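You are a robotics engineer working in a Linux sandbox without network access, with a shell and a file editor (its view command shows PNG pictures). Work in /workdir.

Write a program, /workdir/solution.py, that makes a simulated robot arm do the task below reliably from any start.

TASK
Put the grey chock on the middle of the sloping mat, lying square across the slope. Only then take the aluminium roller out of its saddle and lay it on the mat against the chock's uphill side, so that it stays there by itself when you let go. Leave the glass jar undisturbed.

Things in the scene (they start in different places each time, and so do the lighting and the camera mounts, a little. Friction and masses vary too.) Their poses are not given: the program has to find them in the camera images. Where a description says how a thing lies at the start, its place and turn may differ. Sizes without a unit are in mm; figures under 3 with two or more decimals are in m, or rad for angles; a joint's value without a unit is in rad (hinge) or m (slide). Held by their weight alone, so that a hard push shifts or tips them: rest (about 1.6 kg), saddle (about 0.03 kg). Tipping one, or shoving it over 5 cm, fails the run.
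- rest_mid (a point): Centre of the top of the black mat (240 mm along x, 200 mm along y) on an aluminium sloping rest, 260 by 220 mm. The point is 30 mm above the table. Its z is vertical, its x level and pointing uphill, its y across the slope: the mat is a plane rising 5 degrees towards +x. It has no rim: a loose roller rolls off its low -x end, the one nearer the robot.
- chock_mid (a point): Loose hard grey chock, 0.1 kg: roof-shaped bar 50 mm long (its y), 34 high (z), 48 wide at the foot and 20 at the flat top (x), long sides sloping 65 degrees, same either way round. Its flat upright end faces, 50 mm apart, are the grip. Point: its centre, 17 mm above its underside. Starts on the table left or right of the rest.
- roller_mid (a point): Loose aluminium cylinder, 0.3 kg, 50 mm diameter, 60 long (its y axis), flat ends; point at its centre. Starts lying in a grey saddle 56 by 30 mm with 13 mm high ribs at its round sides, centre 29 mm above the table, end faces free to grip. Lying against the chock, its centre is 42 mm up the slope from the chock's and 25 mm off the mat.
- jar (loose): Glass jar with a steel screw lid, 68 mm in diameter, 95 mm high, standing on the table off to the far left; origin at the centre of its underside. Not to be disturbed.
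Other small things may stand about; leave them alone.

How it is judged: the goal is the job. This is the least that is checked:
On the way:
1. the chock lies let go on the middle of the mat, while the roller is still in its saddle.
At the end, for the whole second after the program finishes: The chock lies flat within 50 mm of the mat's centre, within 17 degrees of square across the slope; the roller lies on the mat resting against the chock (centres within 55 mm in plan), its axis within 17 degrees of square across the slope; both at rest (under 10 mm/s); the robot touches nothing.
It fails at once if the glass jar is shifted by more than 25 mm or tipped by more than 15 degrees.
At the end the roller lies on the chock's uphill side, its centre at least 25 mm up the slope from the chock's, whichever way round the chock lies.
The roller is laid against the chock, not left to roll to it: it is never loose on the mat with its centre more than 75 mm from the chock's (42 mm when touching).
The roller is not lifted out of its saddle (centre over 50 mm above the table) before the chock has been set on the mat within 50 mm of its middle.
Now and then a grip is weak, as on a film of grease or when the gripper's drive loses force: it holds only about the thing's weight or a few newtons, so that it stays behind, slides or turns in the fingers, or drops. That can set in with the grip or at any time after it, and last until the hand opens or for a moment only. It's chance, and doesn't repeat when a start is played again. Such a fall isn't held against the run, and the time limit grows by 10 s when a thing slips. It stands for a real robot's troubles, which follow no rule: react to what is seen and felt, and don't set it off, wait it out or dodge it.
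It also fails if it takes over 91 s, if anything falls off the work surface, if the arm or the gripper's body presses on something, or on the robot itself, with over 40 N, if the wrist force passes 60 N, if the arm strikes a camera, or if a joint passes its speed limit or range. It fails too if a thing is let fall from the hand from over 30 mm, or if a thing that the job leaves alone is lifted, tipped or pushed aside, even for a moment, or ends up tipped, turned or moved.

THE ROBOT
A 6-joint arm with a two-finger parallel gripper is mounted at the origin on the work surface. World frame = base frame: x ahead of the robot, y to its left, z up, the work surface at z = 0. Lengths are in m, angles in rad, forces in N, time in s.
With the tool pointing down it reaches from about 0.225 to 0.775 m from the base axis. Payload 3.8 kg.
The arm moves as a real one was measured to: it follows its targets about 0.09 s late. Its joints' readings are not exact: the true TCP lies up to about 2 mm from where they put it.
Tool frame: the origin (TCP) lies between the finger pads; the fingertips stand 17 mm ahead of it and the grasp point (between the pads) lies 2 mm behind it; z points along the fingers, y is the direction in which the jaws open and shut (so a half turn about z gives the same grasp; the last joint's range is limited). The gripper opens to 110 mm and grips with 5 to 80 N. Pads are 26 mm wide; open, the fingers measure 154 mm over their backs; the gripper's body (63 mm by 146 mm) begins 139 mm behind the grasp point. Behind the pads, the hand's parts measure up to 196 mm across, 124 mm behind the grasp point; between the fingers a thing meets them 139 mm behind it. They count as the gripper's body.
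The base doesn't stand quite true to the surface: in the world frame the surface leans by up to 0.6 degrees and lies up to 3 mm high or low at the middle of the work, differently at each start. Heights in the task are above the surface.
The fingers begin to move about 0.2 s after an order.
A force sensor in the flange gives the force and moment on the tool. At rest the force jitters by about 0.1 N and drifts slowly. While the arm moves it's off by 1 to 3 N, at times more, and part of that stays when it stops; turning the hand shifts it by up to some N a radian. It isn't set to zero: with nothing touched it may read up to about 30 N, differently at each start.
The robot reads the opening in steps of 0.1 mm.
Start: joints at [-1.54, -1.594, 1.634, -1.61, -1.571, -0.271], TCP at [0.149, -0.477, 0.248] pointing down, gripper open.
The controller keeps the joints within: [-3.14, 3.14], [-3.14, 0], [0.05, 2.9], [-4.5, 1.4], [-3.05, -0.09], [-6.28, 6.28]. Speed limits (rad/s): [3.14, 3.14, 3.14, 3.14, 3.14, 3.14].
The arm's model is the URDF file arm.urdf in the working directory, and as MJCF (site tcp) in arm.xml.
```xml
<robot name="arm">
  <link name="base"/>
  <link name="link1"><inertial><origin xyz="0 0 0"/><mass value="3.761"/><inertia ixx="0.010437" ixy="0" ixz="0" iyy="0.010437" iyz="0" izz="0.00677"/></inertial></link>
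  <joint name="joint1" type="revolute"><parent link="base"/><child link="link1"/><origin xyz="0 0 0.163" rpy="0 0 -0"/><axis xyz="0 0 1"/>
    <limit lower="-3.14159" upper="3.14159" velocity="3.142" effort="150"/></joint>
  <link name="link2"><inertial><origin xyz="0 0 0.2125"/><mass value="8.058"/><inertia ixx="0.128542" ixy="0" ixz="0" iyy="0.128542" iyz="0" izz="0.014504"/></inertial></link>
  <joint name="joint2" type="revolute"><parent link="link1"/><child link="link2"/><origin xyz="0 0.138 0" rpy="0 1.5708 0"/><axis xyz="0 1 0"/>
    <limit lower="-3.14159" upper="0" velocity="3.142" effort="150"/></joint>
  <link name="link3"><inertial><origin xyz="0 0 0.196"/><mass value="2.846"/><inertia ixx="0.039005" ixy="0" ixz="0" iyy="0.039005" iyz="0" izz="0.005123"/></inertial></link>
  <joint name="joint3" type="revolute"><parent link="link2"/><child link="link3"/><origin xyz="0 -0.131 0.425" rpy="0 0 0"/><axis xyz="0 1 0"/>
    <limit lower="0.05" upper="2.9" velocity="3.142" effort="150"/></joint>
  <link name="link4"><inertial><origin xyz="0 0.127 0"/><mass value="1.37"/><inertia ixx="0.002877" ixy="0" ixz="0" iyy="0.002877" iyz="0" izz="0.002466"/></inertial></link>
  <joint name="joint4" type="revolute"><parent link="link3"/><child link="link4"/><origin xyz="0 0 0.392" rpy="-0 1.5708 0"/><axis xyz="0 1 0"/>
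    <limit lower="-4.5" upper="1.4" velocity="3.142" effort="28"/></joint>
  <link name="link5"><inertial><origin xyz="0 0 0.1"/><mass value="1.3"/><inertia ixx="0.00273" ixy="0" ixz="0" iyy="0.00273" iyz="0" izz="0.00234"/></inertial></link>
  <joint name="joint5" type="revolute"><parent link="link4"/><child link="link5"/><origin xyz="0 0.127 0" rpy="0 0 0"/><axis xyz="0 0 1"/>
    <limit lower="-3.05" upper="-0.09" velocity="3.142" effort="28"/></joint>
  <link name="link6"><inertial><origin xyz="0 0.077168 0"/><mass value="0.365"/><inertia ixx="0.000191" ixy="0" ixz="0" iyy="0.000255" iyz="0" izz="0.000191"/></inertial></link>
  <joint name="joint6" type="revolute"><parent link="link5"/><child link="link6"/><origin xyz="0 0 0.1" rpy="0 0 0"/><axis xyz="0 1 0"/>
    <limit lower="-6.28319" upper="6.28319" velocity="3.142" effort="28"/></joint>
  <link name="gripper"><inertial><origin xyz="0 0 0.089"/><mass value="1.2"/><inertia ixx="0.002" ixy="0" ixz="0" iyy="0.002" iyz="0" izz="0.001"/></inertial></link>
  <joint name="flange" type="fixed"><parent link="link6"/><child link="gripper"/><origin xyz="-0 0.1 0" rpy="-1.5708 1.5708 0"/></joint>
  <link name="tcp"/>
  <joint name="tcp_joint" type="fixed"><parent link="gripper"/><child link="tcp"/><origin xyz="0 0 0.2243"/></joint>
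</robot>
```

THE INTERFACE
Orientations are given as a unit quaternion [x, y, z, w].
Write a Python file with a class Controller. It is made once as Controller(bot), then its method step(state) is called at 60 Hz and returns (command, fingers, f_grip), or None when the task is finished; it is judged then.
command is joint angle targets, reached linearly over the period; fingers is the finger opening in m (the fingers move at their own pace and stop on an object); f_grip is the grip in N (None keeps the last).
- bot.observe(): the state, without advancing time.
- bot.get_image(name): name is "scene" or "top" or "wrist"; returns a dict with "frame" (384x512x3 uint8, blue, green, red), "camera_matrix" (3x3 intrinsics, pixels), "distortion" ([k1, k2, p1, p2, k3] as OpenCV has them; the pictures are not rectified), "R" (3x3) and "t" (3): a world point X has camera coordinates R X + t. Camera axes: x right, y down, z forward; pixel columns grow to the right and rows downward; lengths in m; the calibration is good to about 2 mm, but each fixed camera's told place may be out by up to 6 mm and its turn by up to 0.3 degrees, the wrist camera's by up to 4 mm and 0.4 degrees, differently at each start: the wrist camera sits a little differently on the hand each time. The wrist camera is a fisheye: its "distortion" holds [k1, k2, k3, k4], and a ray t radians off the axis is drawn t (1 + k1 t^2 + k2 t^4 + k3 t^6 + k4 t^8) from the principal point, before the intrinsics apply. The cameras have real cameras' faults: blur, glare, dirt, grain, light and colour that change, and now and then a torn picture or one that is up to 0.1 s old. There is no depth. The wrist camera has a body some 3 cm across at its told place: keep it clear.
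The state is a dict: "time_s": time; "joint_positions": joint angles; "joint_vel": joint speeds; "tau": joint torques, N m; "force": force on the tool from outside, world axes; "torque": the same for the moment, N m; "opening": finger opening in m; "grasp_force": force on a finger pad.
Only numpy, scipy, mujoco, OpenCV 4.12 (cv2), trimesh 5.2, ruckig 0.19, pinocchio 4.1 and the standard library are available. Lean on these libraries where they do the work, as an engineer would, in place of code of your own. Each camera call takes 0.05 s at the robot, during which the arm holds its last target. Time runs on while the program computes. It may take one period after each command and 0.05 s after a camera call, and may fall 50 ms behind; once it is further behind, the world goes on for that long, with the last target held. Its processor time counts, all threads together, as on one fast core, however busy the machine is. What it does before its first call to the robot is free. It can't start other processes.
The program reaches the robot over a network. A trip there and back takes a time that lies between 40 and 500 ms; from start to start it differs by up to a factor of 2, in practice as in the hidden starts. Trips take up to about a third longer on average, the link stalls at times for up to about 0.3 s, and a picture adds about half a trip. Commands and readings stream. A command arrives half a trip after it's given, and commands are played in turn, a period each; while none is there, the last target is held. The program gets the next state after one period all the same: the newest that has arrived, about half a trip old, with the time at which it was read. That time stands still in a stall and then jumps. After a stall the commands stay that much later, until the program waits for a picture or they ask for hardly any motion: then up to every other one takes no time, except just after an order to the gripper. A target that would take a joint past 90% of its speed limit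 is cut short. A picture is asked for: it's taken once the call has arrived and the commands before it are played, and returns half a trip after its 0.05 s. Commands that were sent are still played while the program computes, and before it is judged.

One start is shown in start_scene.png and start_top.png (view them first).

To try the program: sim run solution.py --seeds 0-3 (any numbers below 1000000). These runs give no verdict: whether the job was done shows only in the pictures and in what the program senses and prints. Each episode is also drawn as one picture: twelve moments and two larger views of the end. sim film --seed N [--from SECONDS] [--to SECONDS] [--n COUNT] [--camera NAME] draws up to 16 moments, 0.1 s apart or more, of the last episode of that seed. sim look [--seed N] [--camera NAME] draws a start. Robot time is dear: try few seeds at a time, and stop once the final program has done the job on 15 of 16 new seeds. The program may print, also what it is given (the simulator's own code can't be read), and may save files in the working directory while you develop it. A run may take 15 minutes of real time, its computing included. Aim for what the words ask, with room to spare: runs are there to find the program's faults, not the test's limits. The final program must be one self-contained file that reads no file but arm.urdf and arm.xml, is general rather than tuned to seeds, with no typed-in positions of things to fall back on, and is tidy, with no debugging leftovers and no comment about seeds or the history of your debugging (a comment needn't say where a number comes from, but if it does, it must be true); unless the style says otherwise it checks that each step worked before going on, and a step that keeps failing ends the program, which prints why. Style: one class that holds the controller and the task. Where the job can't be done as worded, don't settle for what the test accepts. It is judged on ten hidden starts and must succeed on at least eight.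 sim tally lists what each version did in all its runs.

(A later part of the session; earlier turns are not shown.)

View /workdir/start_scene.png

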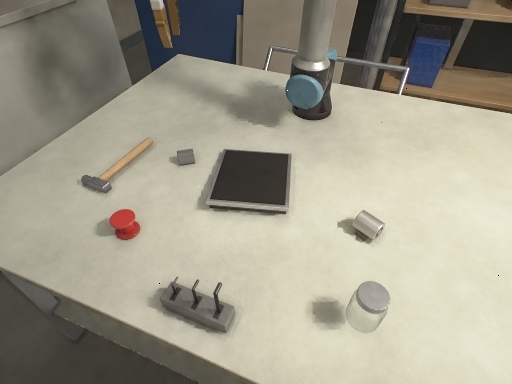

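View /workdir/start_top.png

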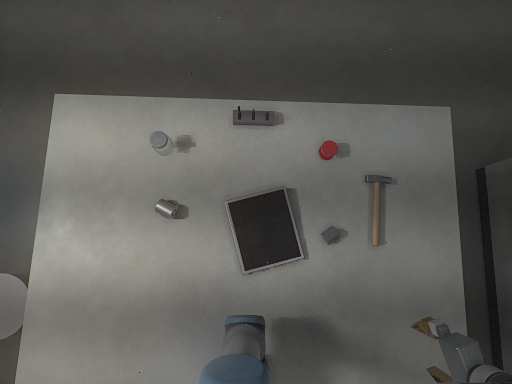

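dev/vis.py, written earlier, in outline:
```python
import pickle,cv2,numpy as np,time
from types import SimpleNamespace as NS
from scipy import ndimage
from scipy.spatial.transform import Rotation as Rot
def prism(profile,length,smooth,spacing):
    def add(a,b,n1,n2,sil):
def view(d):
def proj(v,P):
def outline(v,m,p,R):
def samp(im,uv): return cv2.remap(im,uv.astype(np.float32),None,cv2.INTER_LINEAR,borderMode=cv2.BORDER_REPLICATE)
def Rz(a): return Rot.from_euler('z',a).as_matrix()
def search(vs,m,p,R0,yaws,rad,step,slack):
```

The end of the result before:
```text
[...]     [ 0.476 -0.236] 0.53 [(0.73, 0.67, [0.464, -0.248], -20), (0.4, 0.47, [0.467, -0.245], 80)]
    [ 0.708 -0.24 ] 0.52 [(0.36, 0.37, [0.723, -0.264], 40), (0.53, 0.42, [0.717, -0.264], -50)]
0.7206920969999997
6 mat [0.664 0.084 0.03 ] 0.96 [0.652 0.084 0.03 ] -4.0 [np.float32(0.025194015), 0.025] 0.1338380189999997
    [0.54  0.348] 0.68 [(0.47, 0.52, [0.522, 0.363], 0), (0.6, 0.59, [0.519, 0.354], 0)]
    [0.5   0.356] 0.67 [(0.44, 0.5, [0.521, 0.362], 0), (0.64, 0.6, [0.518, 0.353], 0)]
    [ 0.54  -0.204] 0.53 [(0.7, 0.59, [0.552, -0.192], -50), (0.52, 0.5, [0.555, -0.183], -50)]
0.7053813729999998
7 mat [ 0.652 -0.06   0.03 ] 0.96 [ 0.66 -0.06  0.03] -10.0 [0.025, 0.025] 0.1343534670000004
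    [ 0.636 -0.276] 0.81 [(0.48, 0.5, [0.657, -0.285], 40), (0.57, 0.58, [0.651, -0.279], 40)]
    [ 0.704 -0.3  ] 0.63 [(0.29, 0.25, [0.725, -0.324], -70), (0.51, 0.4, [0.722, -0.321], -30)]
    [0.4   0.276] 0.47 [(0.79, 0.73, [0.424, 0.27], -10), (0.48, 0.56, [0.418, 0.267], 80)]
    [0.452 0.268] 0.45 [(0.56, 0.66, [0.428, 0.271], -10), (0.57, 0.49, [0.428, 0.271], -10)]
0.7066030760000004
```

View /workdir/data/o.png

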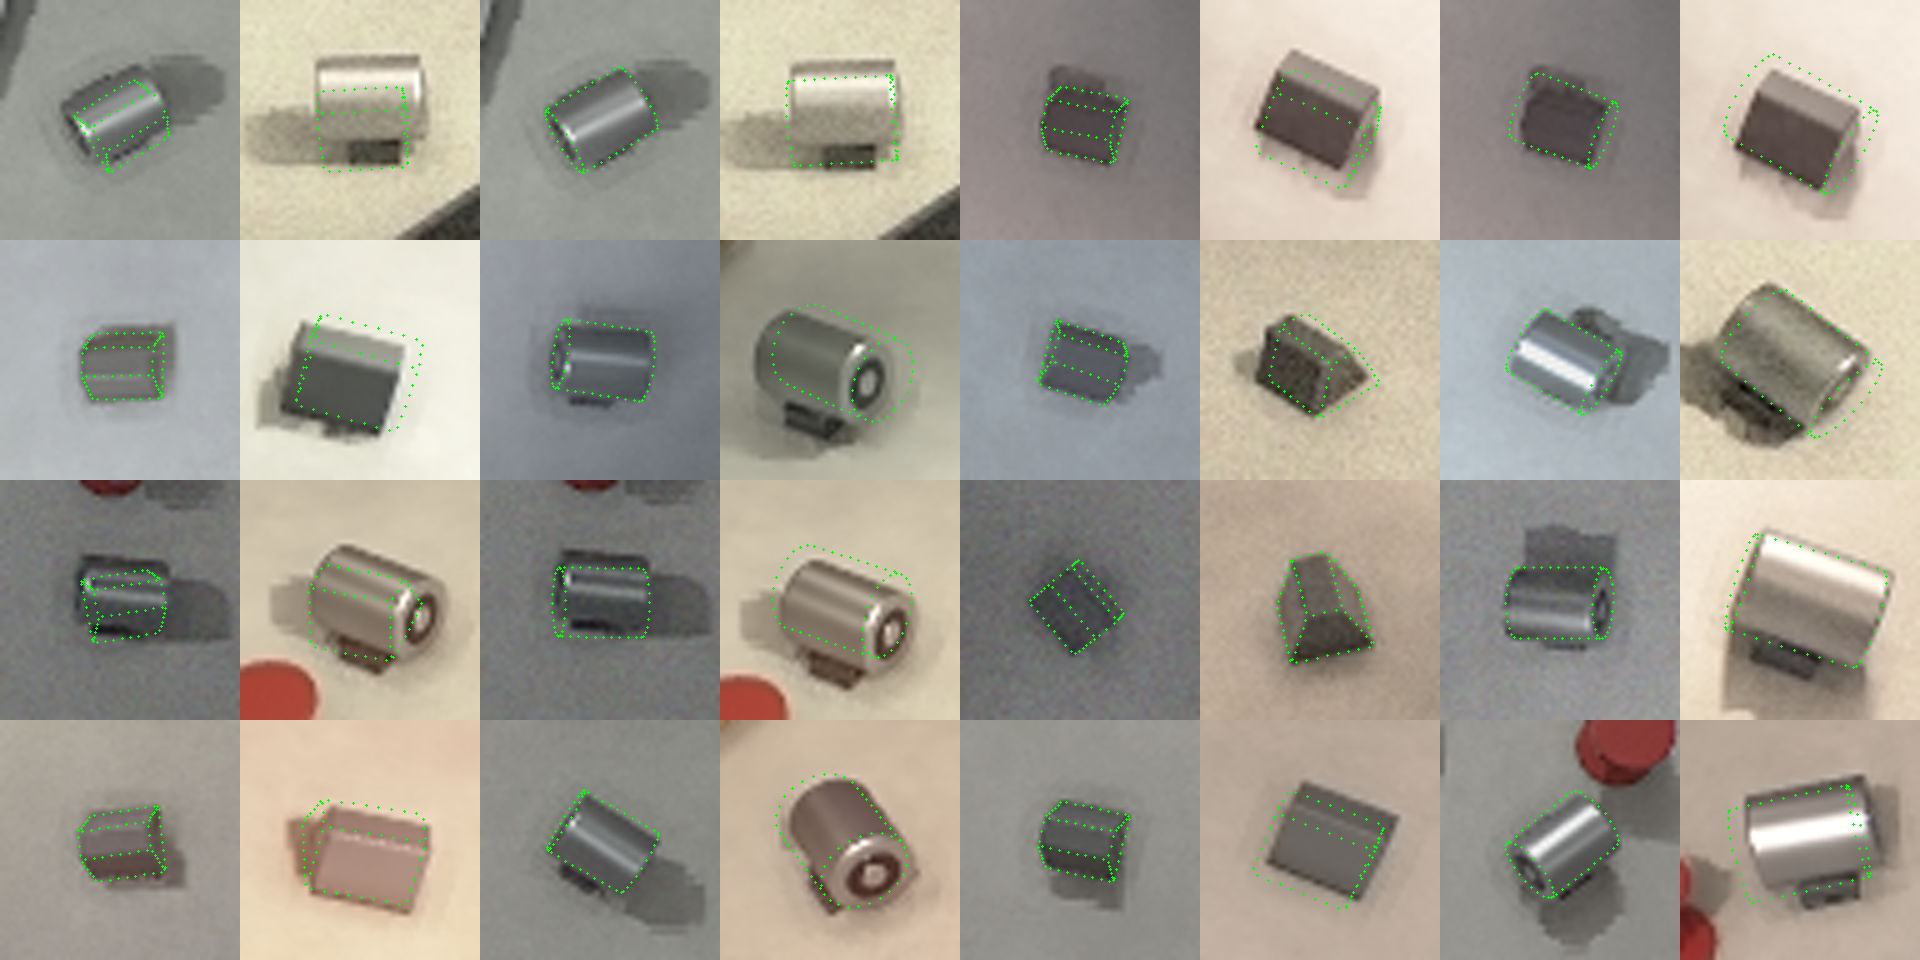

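```bash
cd /workdir; cat > dev/v2.py <<'E'
import sys; sys.path.insert(0,'dev')
from vis import *
import mujoco
m=mujoco.MjModel.from_xml_path('arm.xml'); dd=mujoco.MjData(m)
ims=[]
for s in range(8):
    d=pickle.load(open(f'data/g{s}.pkl','rb'))[4]; v=view(d)
    dd.qpos[:]=d['q']; mujoco.mj_kinematics(m,dd); p=dd.site_xpos[0]; R=dd.site_xmat[0].reshape(3,3)
    print((R.T@(v.c-p)).round(4),Rot.from_matrix(R.T@v.R.T).as_euler('zyx',degrees=True).round(2),np.diag(v.K),v.D)
    if s==0: print(R.round(3))
    im=cv2.resize(d['frame'][160:290,110:400],None,fx=3,fy=3,interpolation=cv2.INTER_CUBIC)
    for x in(-.013,.013):
      for y,z in [(.055,.017),(.055,-.02),(.055,-.06),(.055,-.1),(.077,-.1)]:
        for sg in(-1,1):
          u=(proj(v,p+R@[x,sg*y,z])-[110,160]+.5)*3; cv2.circle(im,(int(u[0]),int(u[1])),2,(0,255,0) if x>0 else (0,0,255),-1)
    ims.append(im)
cv2.imwrite('data/o.png',np.hstack([np.vstack(ims[:3]),np.vstack(ims[3:6])]))
E
python dev/v2.py
```

View /workdir/data/o.png

```text
[-0.0772 -0.0176 -0.2051] [-8.996e+01  1.351e+01 -5.000e-02] [138.37333333 138.37333333   1.        ] [ 0.1158 -0.0274  0.      0.    ]
[[-0.297  0.955 -0.   ]
 [ 0.955  0.297  0.   ]
 [ 0.     0.    -1.   ]]
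[-0.0772 -0.0176 -0.2051] [-8.996e+01  1.352e+01 -5.000e-02] [138.37333333 138.37333333   1.        ] [ 0.1158 -0.0274  0.      0.    ]
[-0.0772 -0.0176 -0.2051] [-8.996e+01  1.351e+01 -5.000e-02] [138.37333333 138.37333333   1.        ] [ 0.1158 -0.0274  0.      0.    ]
[-0.0772 -0.0176 -0.2051] [-8.996e+01  1.352e+01 -5.000e-02] [138.37333333 138.37333333   1.        ] [ 0.1158 -0.0274  0.      0.    ]
[-0.0772 -0.0176 -0.2051] [-8.996e+01  1.351e+01 -5.000e-02] [138.37333333 138.37333333   1.        ] [ 0.1158 -0.0274  0.      0.    ]
[-0.0772 -0.0176 -0.2051] [-8.996e+01  1.352e+01 -5.000e-02] [138.37333333 138.37333333   1.        ] [ 0.1158 -0.0274  0.      0.    ]
[-0.0772 -0.0176 -0.2051] [-8.996e+01  1.352e+01 -5.000e-02] [138.37333333 138.37333333   1.        ] [ 0.1158 -0.0274  0.      0.    ]
[-0.0772 -0.0176 -0.2051] [-8.996e+01  1.352e+01 -5.000e-02] [138.37333333 138.37333333   1.        ] [ 0.1158 -0.0274  0.      0.    ]
```

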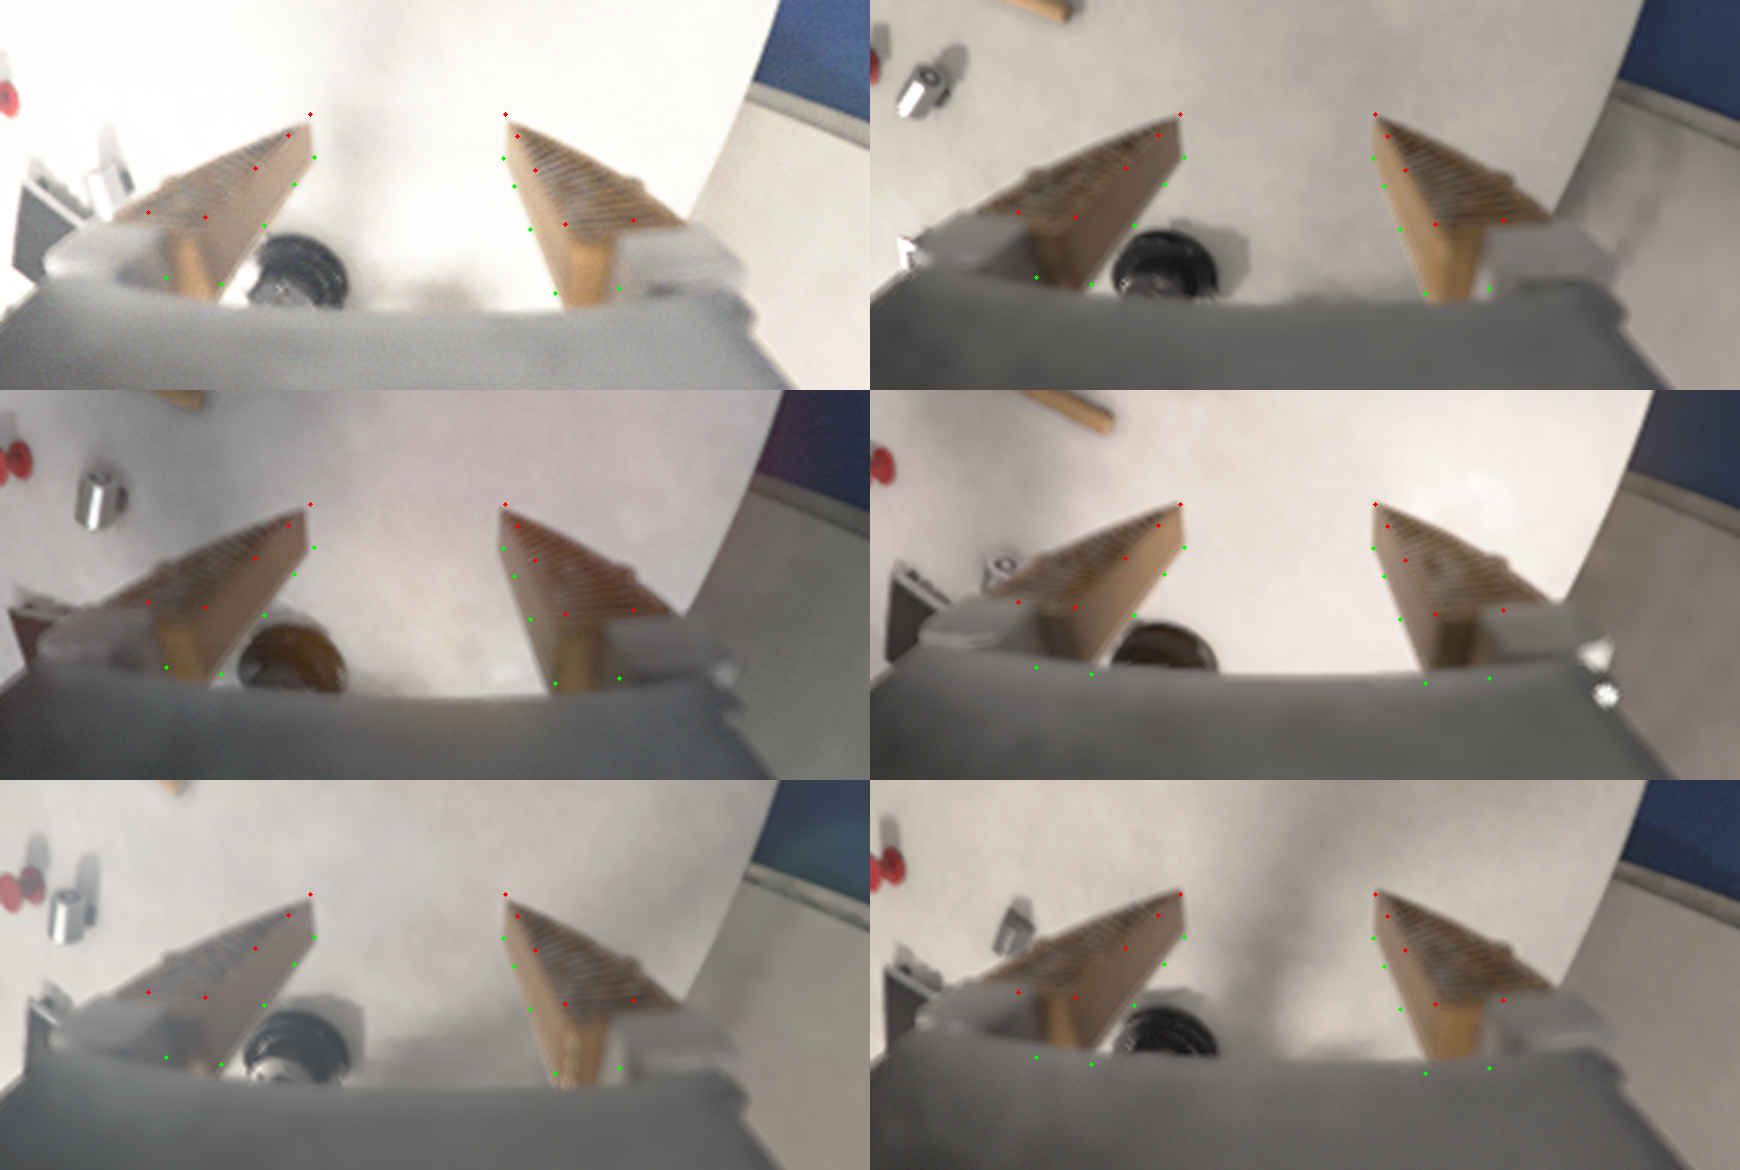

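```bash
cd /workdir; cat > solution.py <<'E'
"""Set the chock on the sloping mat, then lay the roller against its uphill side."""
from itertools import product
from types import SimpleNamespace

import cv2
import mujoco
import numpy as np
import ruckig
from scipy import ndimage, optimize
from scipy.spatial.transform import Rotation

PERIOD = 1 / 60
EX, EY, EZ = np.eye(3)
DOWN = np.diag([-1.0, 1.0, -1.0])
REACH = (0.225, 0.775)

SLOPE = np.radians(5)
MAT_HEIGHT = 0.030
REST_HALF = np.array([0.13, 0.11])
SADDLE_HEIGHT = 0.029
TOUCHING = 0.042

FREE = (0.35, 0.9, 1.6, 4.0)
CARRY = (0.25, 0.6, 1.0, 2.5)
NEAR = (0.08, 0.4, 0.6, 2.0)
FEEL = (0.008, 0.1, 0.2, 1.0)
TRAVEL_HEIGHT = 0.15
TIP = 0.017
CONTACT_FORCE = 4.0


def turn(axis, angle):
    return cv2.Rodrigues(np.asarray(axis * angle, float))[0]


def yaw_of(R):
    return np.arctan2(-R[0, 1], R[1, 1])


class Controller:
    def __init__(self, bot):
        cv2.setNumThreads(1)
        self.bot = bot
        self.model = mujoco.MjModel.from_xml_path("arm.xml")
        self.data = mujoco.MjData(self.model)
        self.camera_error = {name: np.zeros(6) for name in ("top", "scene", "wrist")}
        self.base_error = np.zeros(3)
        a = np.arange(24) * np.pi / 12
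        self.chock = self.prism("chock", [(-.024, -.017), (.024, -.017), (.01, .017), (-.01, .017)], 0.05, 0.006)
        self.roller = self.prism("roller", 0.025 * np.c_[np.cos(a), np.sin(a)], 0.06, 0.006)
        self.mat = self.prism("mat", [(-.12, -.002), (.12, -.002), (.12, 0), (-.12, 0)], 0.2, 0.012)
        self.mat.edges = self.mat.edges[self.mat.edges[:, 0, 2] == 0]
        self.state = bot.observe()
        self.q = np.array(self.state["joint_positions"], float)
        self.fingers, self.grip = 0.11, 20.0
        self.script = self.task()

    def step(self, state):
        self.state = state
        try:
            next(self.script)
        except StopIteration:
            return None
        except RuntimeError as why:
            print(f"Giving up: {why}")
            return None
        return self.q, self.fingers, self.grip

    def say(self, text):
        print(f"{self.state['time_s']:5.1f} s  {text}")

    # motion
    def base(self):
        height, tilt_x, tilt_y = self.base_error
        return np.array([0, 0, height]), turn(np.array([tilt_x, tilt_y, 0]), 1)

    def tool(self, q):
        self.data.qpos[:] = q
        mujoco.mj_kinematics(self.model, self.data)
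        origin, lean = self.base()
        site = self.data.site("tcp")
        return origin + lean @ site.xpos, lean @ site.xmat.reshape(3, 3) @ DOWN

    def solve(self, p, R):
        q, jac = self.q.copy(), np.zeros((6, 6))
        for _ in range(10):
            p_now, R_now = self.tool(q)
            error = np.r_[p - p_now, Rotation.from_matrix(R @ R_now.T).as_rotvec()]
            if np.abs(error).max() < 2e-6:
                return q
            mujoco.mj_comPos(self.model, self.data)
            mujoco.mj_jacSite(self.model, self.data, jac[:3], jac[3:], 0)
            q += np.linalg.solve(jac, error)
        raise RuntimeError(f"the arm cannot reach {p.round(3)}")

    def line(self, p, R, limits):
        p0, R0 = self.tool(self.q)
        R = R0 if R is None else R
        goal = ruckig.InputParameter(6)
        goal.current_position = [*p0, *Rotation.from_matrix(R0).as_euler("ZYX")]
        goal.target_position = [*p, *Rotation.from_matrix(R).as_euler("ZYX")]
        speed, accel, spin, spin_accel = limits
        goal.max_velocity = [speed] * 3 + [spin] * 3
        goal.max_acceleration = [accel] * 3 + [spin_accel] * 3
        goal.max_jerk = [10 * accel] * 3 + [10 * spin_accel] * 3
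        goal.synchronization = ruckig.Synchronization.Phase
        path = ruckig.Trajectory(6)
        ruckig.Ruckig(6).calculate(goal, path)
        for t in np.arange(PERIOD, path.duration + PERIOD, PERIOD):
            x = np.array(path.at_time(min(t, path.duration))[0])
            self.q = self.solve(x[:3], Rotation.from_euler("ZYX", x[3:]).as_matrix())
            yield

    def move(self, p, R=None, limits=FREE):
        yield from self.line(p, R, limits)

    def wait(self, seconds):
        end = self.state["time_s"] + seconds
        while self.state["time_s"] < end:
            yield

    def settle(self):
        end = self.state["time_s"] + 1.5
        while self.state["time_s"] < end and np.abs(self.state["joint_positions"] - self.q).max() > 1e-3:
            yield
        yield from self.wait(0.05)

    # vision
    @staticmethod
    def prism(name, profile, length, spacing):
        corners = np.insert(np.array(profile, float), 1, 0, axis=1)
        sides = np.roll(corners, -1, axis=0) - corners
        normals = np.cross(sides, EY) / np.linalg.norm(sides, axis=1, keepdims=True)
        end = EY * length / 2
        edges = []
        for i, (corner, side) in enumerate(zip(corners, sides)):
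            for start, run, other in ((corner - end, 2 * end, normals[i - 1]), (corner - end, side, -EY), (corner + end, side, EY)):
                size = np.linalg.norm(run)
                count = max(1, round(size / spacing))
                edges += [(start + run * (k + 0.5) / count, run / size, normals[i], other) for k in range(count)]
        return SimpleNamespace(name=name, length=length, edges=np.array(edges), corners=np.r_[corners - end, corners + end], p=None, R=None)

    def look(self, name):
        return self.make_view(name, self.bot.get_image(name))

    def make_view(self, name, image):
        grey = cv2.cvtColor(image["frame"], cv2.COLOR_BGR2GRAY).astype(np.float32)
        light = np.log(cv2.GaussianBlur(grey, (0, 0), 0.7) + 30)
        gx, gy = cv2.Scharr(light, -1, 1, 0) / 32, cv2.Scharr(light, -1, 0, 1) / 32
        power = gx * gx + gy * gy
        floor = max(0.025, 3 * float(np.sqrt(np.median(power[::4, ::4]))))
        view = SimpleNamespace(name=name, frame=image["frame"], light=light, floor=floor, K=image["camera_matrix"], distortion=image["distortion"],
                               R=image["R"], centre=-image["R"].T @ image["t"])
        view.clear = self.clear_of_hand(view)
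        view.gradient = np.dstack([gx, gy]) * view.clear[..., None]
        view.grain = np.dstack([gx * gx - gy * gy, 2 * gx * gy]) * (view.clear / (power + floor ** 2))[..., None]
        return view

    def clear_of_hand(self, view):
        p, R = self.tool(self.q)
        half = self.state["opening"] / 2
        clear = np.ones(view.light.shape, np.float32)
        parts = [[(x, side * (half + y), z) for x in (-0.015, 0.015) for y, z in ((0, -TIP), (0.005, -TIP), (0.025, 0.04), (0, 0.14), (0.05, 0.14))] for side in (-1, 1)]
        outlines = [self.project(view, p + np.array(part) @ R.T) for part in parts]
        if view.name == "wrist":
            brim = self.project(view, p + np.array([(0.031, y, 0.141) for y in np.linspace(-0.1, 0.1, 9)]) @ R.T)
            outlines.append(np.r_[brim, [(0, clear.shape[0]), clear.shape[::-1]]])
        for outline in outlines:
            cv2.fillConvexPoly(clear, cv2.convexHull(outline.round().astype(np.int32)), 0)
        return cv2.erode(clear, np.ones((3, 3)))

    def camera(self, view):
        error = self.camera_error[view.name]
        origin, lean = self.base()
        return origin + lean @ (view.centre + error[:3] @ view.R), turn(error[3:], 1) @ view.R @ lean.T

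    def project(self, view, points, camera=None):
        centre, R = camera or self.camera(view)
        X = (points - centre) @ R.T
        if view.name == "wrist":
            r = np.hypot(X[..., :1], X[..., 1:2]) + 1e-9
            t = np.arctan2(r, X[..., 2:])
            uv = X[..., :2] / r * t * np.polyval([*view.distortion[::-1], 1], t * t)
        else:
            k1, k2, p1, p2, k3 = view.distortion
            uv = X[..., :2] / X[..., 2:]
            r2 = (uv * uv).sum(-1, keepdims=True)
            uv = uv * (np.polyval([k3, k2, k1, 1], r2) + 2 * uv @ [[p2], [p1]]) + r2 * [p2, p1]
        return uv * view.K.diagonal()[:2] + view.K[:2, 2]

    @staticmethod
    def sample(image, pixels):
        return cv2.remap(image, pixels.astype(np.float32), None, cv2.INTER_LINEAR, borderMode=cv2.BORDER_REPLICATE)

    def outline(self, view, thing, p, R, camera):
        point, along, face_a, face_b = thing.edges.transpose(1, 0, 2)
        sight = (camera[0] - p) @ R - point
        seen_a, seen_b = (sight * face_a).sum(1) > 0, (sight * face_b).sum(1) > 0
        contour = seen_a ^ seen_b
        keep = contour | (seen_a & ((face_a * face_b).sum(1) < 0.9))
        point = point[keep]
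        pixel, ahead = self.project(view, np.stack([point, point + 1e-3 * along[keep]]) @ R.T + p, camera)
        run = ahead - pixel
        size = np.linalg.norm(run, axis=1)
        normal = np.c_[run[:, 1], -run[:, 0]] / size[:, None]
        return point, pixel, normal, size * np.where(contour[keep], 1.0, 0.4)

    def search(self, thing, views, p, attitudes, radius, step, slack=0.0, ground=np.eye(3)):
        ticks = np.arange(-radius, radius + step / 2, step)
        places = p + np.array(list(product(ticks, ticks, [0]))) @ ground.T
        scores = np.zeros((len(views), len(attitudes), len(places)))
        for i, view in enumerate(views):
            camera = self.camera(view)
            shifts = (self.project(view, places, camera) - self.project(view, p, camera)).astype(np.float32)
            for j, R in enumerate(attitudes):
                _, pixel, normal, weight = self.outline(view, thing, p, R, camera)
                expected = np.c_[normal[:, 0] ** 2 - normal[:, 1] ** 2, 2 * normal.prod(1)] * (weight / weight.sum())[:, None]
                seen = self.sample(view.grain, shifts[:, None] + pixel.astype(np.float32))
                scores[i, j] = seen.reshape(len(places), -1) @ expected.ravel().astype(np.float32)
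        play = 2 * round(slack / step) + 1
        grid = scores.reshape(len(views), len(attitudes), len(ticks), len(ticks))
        total = (ndimage.maximum_filter(grid, (1, 1, play, play)) + 0.25 * grid).mean(0).reshape(len(attitudes), -1) / 1.25
        j, k = np.unravel_index(total.argmax(), total.shape)
        return total[j, k], places[k], attitudes[j]

    def match_edges(self, view, thing, reach):
        camera = self.camera(view)
        point, pixel, normal, weight = self.outline(view, thing, thing.p, thing.R, camera)
        steps = np.arange(-reach, reach + 0.01, 0.25)
        probes = pixel[:, None] + steps[:, None] * normal[:, None]
        slope = (self.sample(view.gradient, probes) * normal[:, None]).sum(2)
        if thing is self.mat:
            slope *= np.sign(((pixel - self.project(view, thing.p, camera)) * normal).sum(1))[:, None]
        else:
            slope = np.abs(slope)
        peak = (slope == ndimage.maximum_filter1d(slope, 3, axis=1)) & (slope > 0.6 * view.floor)
        peak[:, [0, -1]] = False
        merit = peak * np.sqrt(np.abs(slope)) * np.exp(-0.5 * (steps / (0.7 * reach)) ** 2)
        good = peak.any(1) & (self.sample(view.clear, probes).min(1) > 0.99)
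        found = probes[np.arange(len(point)), merit.argmax(1)]
        return point[good], found[good], (normal * np.sqrt(weight / weight.max())[:, None])[good]

    def refine(self, sightings, calibrate=False, reaches=(2.5, 1.5, 1.5)):
        things = [thing for thing, _ in sightings]
        spread = [0.01, 0.01, 0.2] * len(things)
        if calibrate:
            spread += [0.003, 0.005, 0.005] + ([0.003] * 3 + [0.003] * 3) * 2 + [0.002] * 3 + [0.004] * 3
        spread = np.array(spread)
        start = [(thing.p, thing.R) for thing in things]

        def apply(x):
            x = x * spread
            for i, (thing, (p, R)) in enumerate(zip(things, start)):
                thing.p = p + thing.ground[:, :2] @ x[3 * i:3 * i + 2]
                thing.R = turn(thing.ground[:, 2], x[3 * i + 2]) @ R
            if calibrate:
                self.base_error = x[-21:-18]
                self.camera_error = dict(zip(("top", "scene", "wrist"), x[-18:].reshape(3, 6)))

        def residuals(x, matches):
            apply(x)
            return np.concatenate([x] + [((self.project(view, point @ thing.R.T + thing.p) - found) * normal).sum(1) / 0.6 for thing, view, point, found, normal in matches])

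        x = np.zeros(len(spread))
        if calibrate:
            x[-21:] = np.concatenate([self.base_error, *self.camera_error.values()]) / spread[-21:]
        for reach in reaches:
            matches = [(thing, view, *self.match_edges(view, thing, reach)) for thing, views in sightings for view in views]
            x = optimize.least_squares(residuals, x, args=(matches,), loss="soft_l1", max_nfev=5, ftol=1e-3).x
            apply(x)

    @staticmethod
    def table_grid(height):
        x, y = np.meshgrid(np.arange(0, 0.9, 0.004), np.arange(-0.8, 0.8, 0.004), indexing="ij")
        radius = np.hypot(x, y)
        return np.dstack([x, y, np.full_like(x, height)]), (radius > REACH[0]) & (radius < REACH[1] + 0.02)

    def find_mat(self, views):
        grid, reachable = self.table_grid(MAT_HEIGHT)
        light = np.max([cv2.blur(self.sample(v.light, self.project(v, grid)), (45, 45)) - np.median(v.light) for v in views], axis=0)
        hollow = (light == ndimage.minimum_filter(light, 31)) & reachable
        attitudes = [turn(EZ, yaw) @ turn(EY, -SLOPE) for yaw in np.radians(np.arange(-88, 90, 2.5))]
        for p in grid[hollow][np.argsort(light[hollow])[:4]]:
            score, self.mat.p, self.mat.R = self.search(self.mat, views, p, attitudes, 0.048, 0.004, 0.008)
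            if score > 0.65:
                self.mat.ground = np.eye(3)
                return score
        return 0

    def candidates(self, views):
        grid, reachable = self.table_grid(0.02)
        beside = (np.abs((grid - self.mat.p) @ self.mat.R)[..., :2] > REST_HALF + 0.015).any(2)
        maps = []
        for view in views:
            busy = self.sample(np.linalg.norm(view.grain, axis=2), self.project(view, grid))
            maps.append(cv2.GaussianBlur(busy, (0, 0), 5) - cv2.GaussianBlur(busy, (0, 0), 12))
        lump = np.min(maps, axis=0)
        peak = (lump == ndimage.maximum_filter(lump, 11)) & reachable & beside
        return grid[peak][np.argsort(-lump[peak])[:12]]

    def task(self):
        yield
E
cat > dev/v3.py <<'E'
import sys,pickle,time; sys.path[:0]=['.','dev']
from solution import *
class Bot:
    def __init__(s,q): s.q=q
    def observe(s): return dict(joint_positions=s.q,opening=.11,time_s=0)
def draw(c,v,t,size=24,z=5,p=None,R=None):
    p=t.p if p is None else p; R=t.R if R is None else R
    u0=c.project(v,p).round().astype(int)
    im=cv2.getRectSubPix(v.frame,(2*size,2*size),(float(u0[0])-.5,float(u0[1])-.5)); im=cv2.resize(im,None,fx=z,fy=z,interpolation=cv2.INTER_CUBIC)
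    for u in (c.outline(v,t,p,R,c.camera(v))[1]-u0+size+.5)*z: cv2.circle(im,(int(u[0]),int(u[1])),1,(0,255,0),-1)
    return im
if __name__=='__main__':
  np.set_printoptions(suppress=True,precision=4,linewidth=200)
  rows=[]
  for s in range(8):
    D=pickle.load(open(f'data/g{s}.pkl','rb')); c=Controller(Bot(D[4]['q'])); t0=time.process_time()
    vs=[c.make_view(d['name'],d) for d in D[:2]]
    sc=c.find_mat(vs); t1=time.process_time(); c.refine([(c.mat,vs)],True,(4,2,1.5))
    print(s,sc,c.mat.p,np.degrees(yaw_of(c.mat.R)),c.base_error,t1-t0,time.process_time()-t0)
    att=[turn(EZ,a) for a in np.radians(np.arange(-90,90,10))]
    res=[]
    for i,p in enumerate(c.candidates(vs)):
        r=[c.search(t,vs,np.r_[p[:2],z],att,.024,.003,.003) for t,z in((c.chock,.017),(c.roller,.029))]; res.append(r)
        if max(r[0][0],r[1][0])>.35:print('   ',i,p[:2],[(round(float(q[0]),2),q[1][:2].round(3).tolist(),round(np.degrees(yaw_of(q[2])))) for q in r])
    for k,t in enumerate((c.chock,c.roller)):
        _,t.p,t.R=max((r[k] for r in res if r[k][0]>r[1-k][0]),key=lambda r:r[0]); t.ground=np.eye(3); c.refine([(t,vs)])
    print(time.process_time()-t0)
    rows.append(np.hstack([draw(c,v,t) for t in (c.chock,c.roller) for v in vs]))
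  cv2.imwrite('data/o.png',np.hstack([np.vstack(rows[:4]),np.vstack(rows[4:])]))
E
OMP_NUM_THREADS=1 python dev/v3.py
```

View /workdir/data/o.png

```text
0 0.8954628050327301 [ 0.5809 -0.0132  0.03  ] -16.582887459043043 [ 0.0006 -0.0008 -0.0013] 0.30749667999999997 0.46571286300000014
    1 [0.56  0.344] [(0.3, [0.539, 0.326], 60), (0.45, [0.545, 0.335], -20)]
    5 [ 0.728 -0.224] [(0.24, [0.743, -0.242], 50), (0.38, [0.737, -0.239], -40)]
1.0704410650000002
1 0.9624431014060975 [0.5677 0.0279 0.03  ] 15.78953566026723 [ 0.0021  0.0004 -0.0041] 0.15749490799999988 0.28389677000000013
    1 [0.492 0.268] [(0.55, [0.495, 0.274], 0), (0.45, [0.492, 0.274], -90)]
    3 [ 0.708 -0.268] [(0.25, [0.714, -0.289], -30), (0.38, [0.72, -0.292], -40)]
0.8380053869999999
2 0.8984261929988862 [0.5807 0.0779 0.03  ] -14.139570598550142 [-0.0003 -0.0031  0.0008] 0.153124606 0.27998394299999996
    0 [ 0.584 -0.224] [(0.3, [0.581, -0.239], -10), (0.39, [0.59, -0.236], 0)]
    7 [0.572 0.284] [(0.5, [0.572, 0.275], -10), (0.47, [0.569, 0.272], 80)]
0.8706386960000003
3 0.9491200685501099 [0.5332 0.0743 0.03  ] 2.745391620282775 [ 0.0019  0.001  -0.0029] 0.14772535100000006 0.2847033670000001
    0 [ 0.62 -0.3 ] [(0.38, [0.614, -0.297], -40), (0.45, [0.614, -0.294], -30)]
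    1 [0.44 0.32] [(0.53, [0.443, 0.344], 0), (0.41, [0.458, 0.341], 10)]
    9 [0.744 0.204] [(0.41, [0.741, 0.222], 0), (0.33, [0.735, 0.222], 0)]
0.8321439229999998
4 0.9176477074623108 [ 0.5731 -0.0033  0.03  ] -14.565450841174767 [ 0.0008 -0.0005 -0.0027] 0.14942464599999994 0.2751347000000006
    2 [0.524 0.252] [(0.47, [0.5, 0.237], -10), (0.49, [0.506, 0.234], 80)]
    5 [ 0.72 -0.26] [(0.27, [0.732, -0.281], -40), (0.46, [0.738, -0.281], -40)]
0.8198678150000003
5 0.9564272642135621 [0.5864 0.0153 0.03  ] -7.453776022736109 [ 0.001  -0.0009 -0.0033] 0.14841462199999977 0.271997378
    2 [ 0.464 -0.276] [(0.51, [0.464, -0.255], -20), (0.32, [0.464, -0.252], -90)]
    3 [ 0.472 -0.236] [(0.51, [0.463, -0.254], -20), (0.4, [0.466, -0.242], 70)]
    6 [ 0.712 -0.24 ] [(0.26, [0.715, -0.261], -30), (0.38, [0.718, -0.264], -50)]
0.8087355399999998
6 0.937772560119629 [0.6513 0.0844 0.03  ] -4.351152209999001 [ 0.0007  0.0008 -0.0013] 0.14617957499999967 0.28871143900000007
    1 [0.54  0.348] [(0.32, [0.528, 0.351], -10), (0.42, [0.531, 0.354], -10)]
    4 [ 0.544 -0.204] [(0.59, [0.55, -0.192], -50), (0.41, [0.559, -0.183], -50)]
0.8274550939999994
7 0.9403416693210602 [ 0.6534 -0.0543  0.03  ] -9.582961923751409 [-0.0016  0.0004  0.0027] 0.1423522290000001 0.25290013600000005
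    0 [ 0.636 -0.276] [(0.29, [0.642, -0.291], -60), (0.38, [0.645, -0.276], 40)]
    3 [0.404 0.276] [(0.61, [0.422, 0.273], -10), (0.39, [0.425, 0.273], -10)]
    6 [0.448 0.264] [(0.61, [0.424, 0.273], -10), (0.5, [0.439, 0.27], -10)]
    8 [0.716 0.264] [(0.35, [0.719, 0.273], 20), (0.24, [0.71, 0.27], 10)]
    9 [ 0.712 -0.304] [(0.24, [0.73, -0.325], -50), (0.35, [0.733, -0.328], -30)]
0.8012581169999997
```

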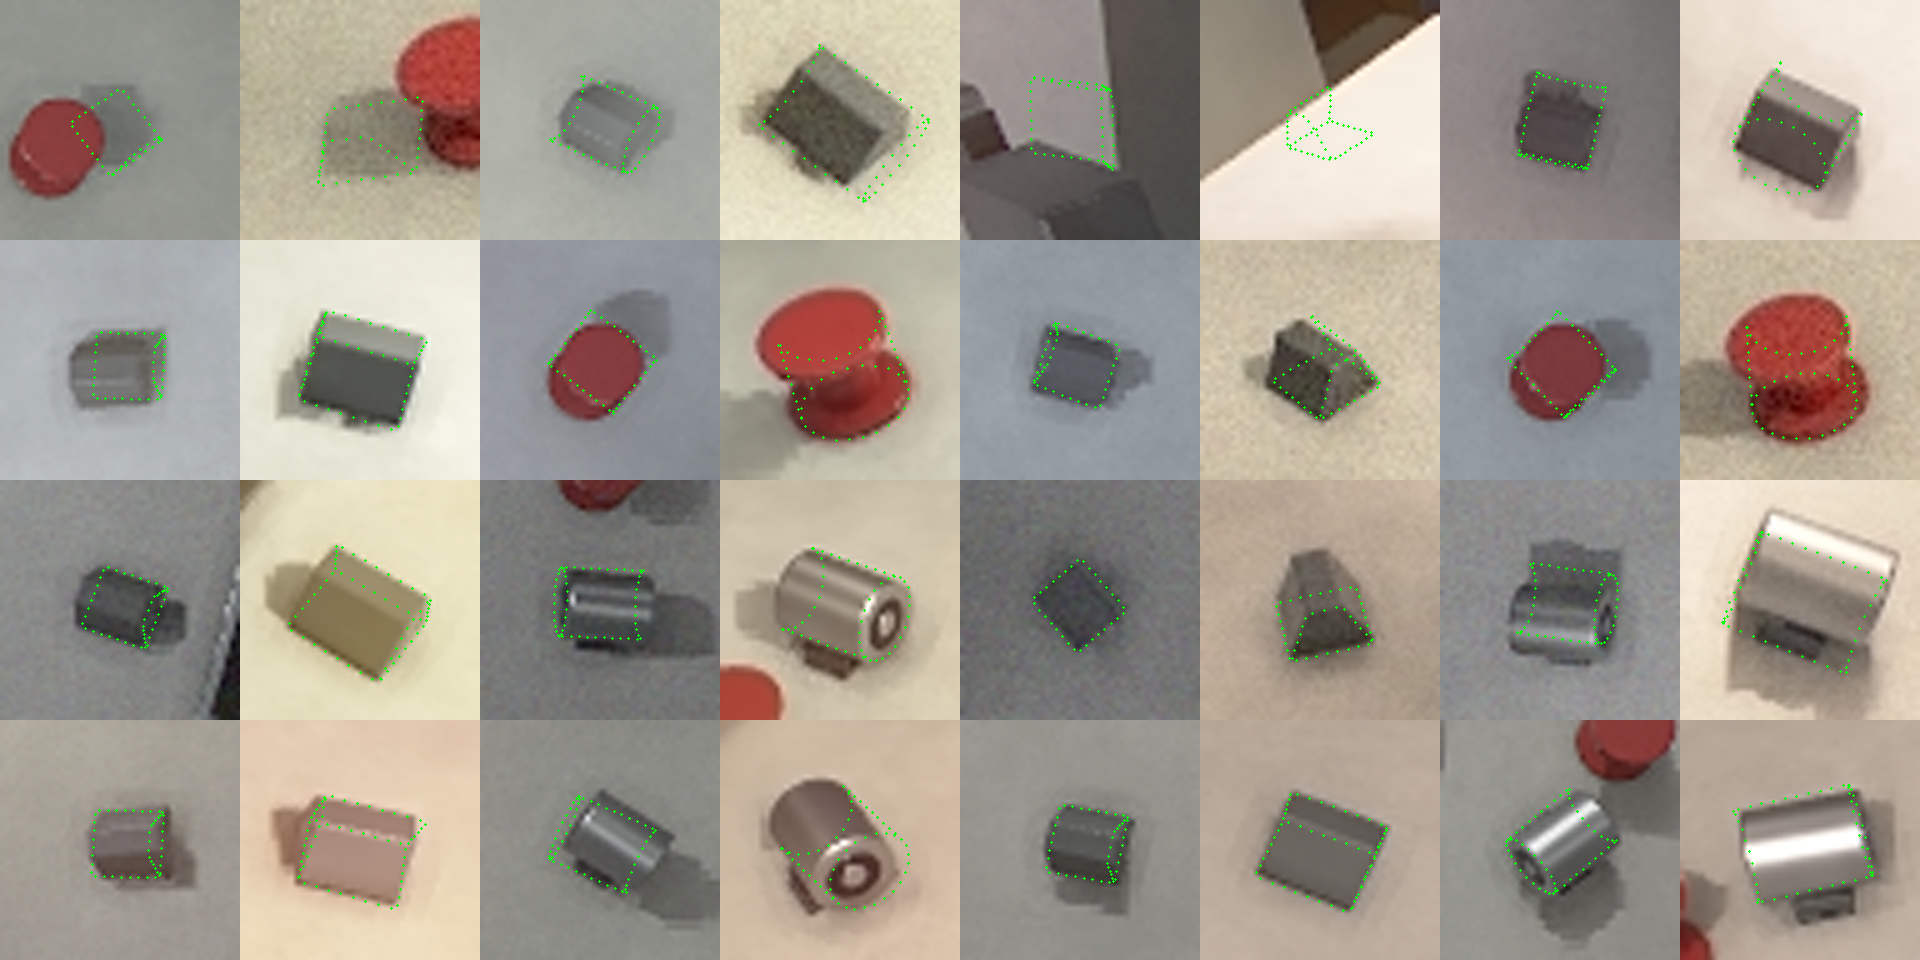

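```bash
cd /workdir; sed -i 's/np.cross(sides, EY)/np.cross(EY, sides)/' solution.py; OMP_NUM_THREADS=1 python dev/v3.py
```

View /workdir/data/o.png

```text
0 0.8736034333705902 [ 0.5826 -0.0049  0.03  ] -16.702739744407843 [-0.0023 -0.0004 -0.0021] 0.48955110500000004 0.6358749349999999
    0 [ 0.496 -0.208] [(0.4, [0.511, -0.187], 30), (0.59, [0.508, -0.196], 30)]
    1 [0.56  0.344] [(0.67, [0.545, 0.335], -30), (0.44, [0.554, 0.326], -30)]
    4 [ 0.736 -0.22 ] [(0.33, [0.751, -0.235], 50), (0.51, [0.745, -0.235], -40)]
1.25154322
1 0.9117178022861481 [0.5698 0.0283 0.03  ] 15.299660019323635 [-0.0011  0.0011 -0.0188] 0.22885499899999995 0.38314191500000017
    0 [ 0.536 -0.288] [(0.31, [0.524, -0.303], -10), (0.63, [0.524, -0.309], -10)]
    1 [0.516 0.264] [(0.74, [0.498, 0.279], 0), (0.48, [0.51, 0.27], 0)]
    2 [ 0.704 -0.28 ] [(0.33, [0.716, -0.292], 10), (0.52, [0.713, -0.292], -50)]
0.9768881119999999
2 0.9169164717197418 [0.5819 0.0778 0.03  ] -13.994780131255387 [-0.0018 -0.0061 -0.0073] 0.20495193800000022 0.3313668340000002
    0 [ 0.58  -0.228] [(0.38, [0.592, -0.24], -10), (0.64, [0.592, -0.24], 0)]
    3 [ 0.7  -0.22] [(0.32, [0.7, -0.241], 60), (0.53, [0.694, -0.238], -50)]
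    8 [0.572 0.284] [(0.68, [0.572, 0.275], -20), (0.46, [0.584, 0.263], -20)]
0.8960263460000002
3 0.8788696169853211 [0.5335 0.0727 0.03  ] 2.763556553208333 [ 0.0019  0.0008 -0.0056] 0.20618473800000015 0.34313188299999986
    0 [ 0.62 -0.3 ] [(0.39, [0.614, -0.297], -40), (0.67, [0.617, -0.3], -30)]
    1 [ 0.648 -0.452] [(0.33, [0.654, -0.461], 0), (0.38, [0.669, -0.461], 0)]
    2 [0.44 0.32] [(0.66, [0.443, 0.338], 10), (0.47, [0.458, 0.332], 0)]
    9 [0.744 0.204] [(0.39, [0.741, 0.222], -10), (0.37, [0.735, 0.219], 0)]
0.9062035520000005
4 0.870037418603897 [0.5755 0.0002 0.03  ] -14.569357763472972 [ 0.0007 -0.0019 -0.0045] 0.20675788299999986 0.33156524099999984
    0 [ 0.468 -0.192] [(0.3, [0.453, -0.213], 0), (0.57, [0.456, -0.213], -10)]
    2 [0.524 0.248] [(0.66, [0.5, 0.236], -10), (0.54, [0.506, 0.236], 80)]
    4 [ 0.72 -0.26] [(0.33, [0.738, -0.281], 60), (0.55, [0.732, -0.281], -40)]
    6 [ 0.58 -0.52] [(0.37, [0.58, -0.508], 0), (0.26, [0.571, -0.496], 0)]
0.8920528029999995
5 0.9479316651821137 [0.5912 0.017  0.03  ] -7.325703701042525 [-0.0013 -0.0019 -0.0128] 0.20409383400000003 0.3281967200000002
    0 [0.496 0.268] [(0.42, [0.484, 0.271], -30), (0.53, [0.475, 0.271], -30)]
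    1 [ 0.468 -0.276] [(0.71, [0.471, -0.252], -10), (0.32, [0.465, -0.252], -20)]
    2 [0.452 0.28 ] [(0.35, [0.458, 0.286], -30), (0.6, [0.467, 0.274], -30)]
    3 [ 0.476 -0.24 ] [(0.72, [0.47, -0.252], -20), (0.36, [0.464, -0.246], -20)]
    4 [ 0.712 -0.24 ] [(0.34, [0.721, -0.258], 40), (0.52, [0.718, -0.261], -50)]
0.8900589080000003
6 0.9335018396377563 [0.6506 0.084  0.03  ] -4.297593560254105 [ 0.0013 -0.0009 -0.0061] 0.20476719400000043 0.32958798500000075
    0 [0.496 0.356] [(0.42, [0.52, 0.35], 0), (0.6, [0.514, 0.356], 0)]
    1 [0.536 0.356] [(0.42, [0.554, 0.353], 0), (0.59, [0.515, 0.356], 0)]
    4 [ 0.544 -0.208] [(0.69, [0.55, -0.193], -50), (0.53, [0.556, -0.187], -50)]
0.8878773500000001
7 0.9326880693435669 [ 0.6573 -0.0559  0.03  ] -9.483275253629854 [-0.001   0.0031  0.0025] 0.20597819599999934 0.3434373879999999
    0 [ 0.64  -0.272] [(0.42, [0.661, -0.275], 40), (0.58, [0.649, -0.272], 40)]
    3 [0.412 0.272] [(0.77, [0.424, 0.272], -10), (0.44, [0.418, 0.272], 80)]
    7 [0.452 0.272] [(0.68, [0.428, 0.272], -10), (0.46, [0.44, 0.263], -10)]
    8 [0.72 0.26] [(0.36, [0.723, 0.281], 10), (0.32, [0.714, 0.275], 10)]
    9 [ 0.716 -0.3  ] [(0.3, [0.731, -0.315], 40), (0.47, [0.731, -0.324], 60)]
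0.9134825810000002
```

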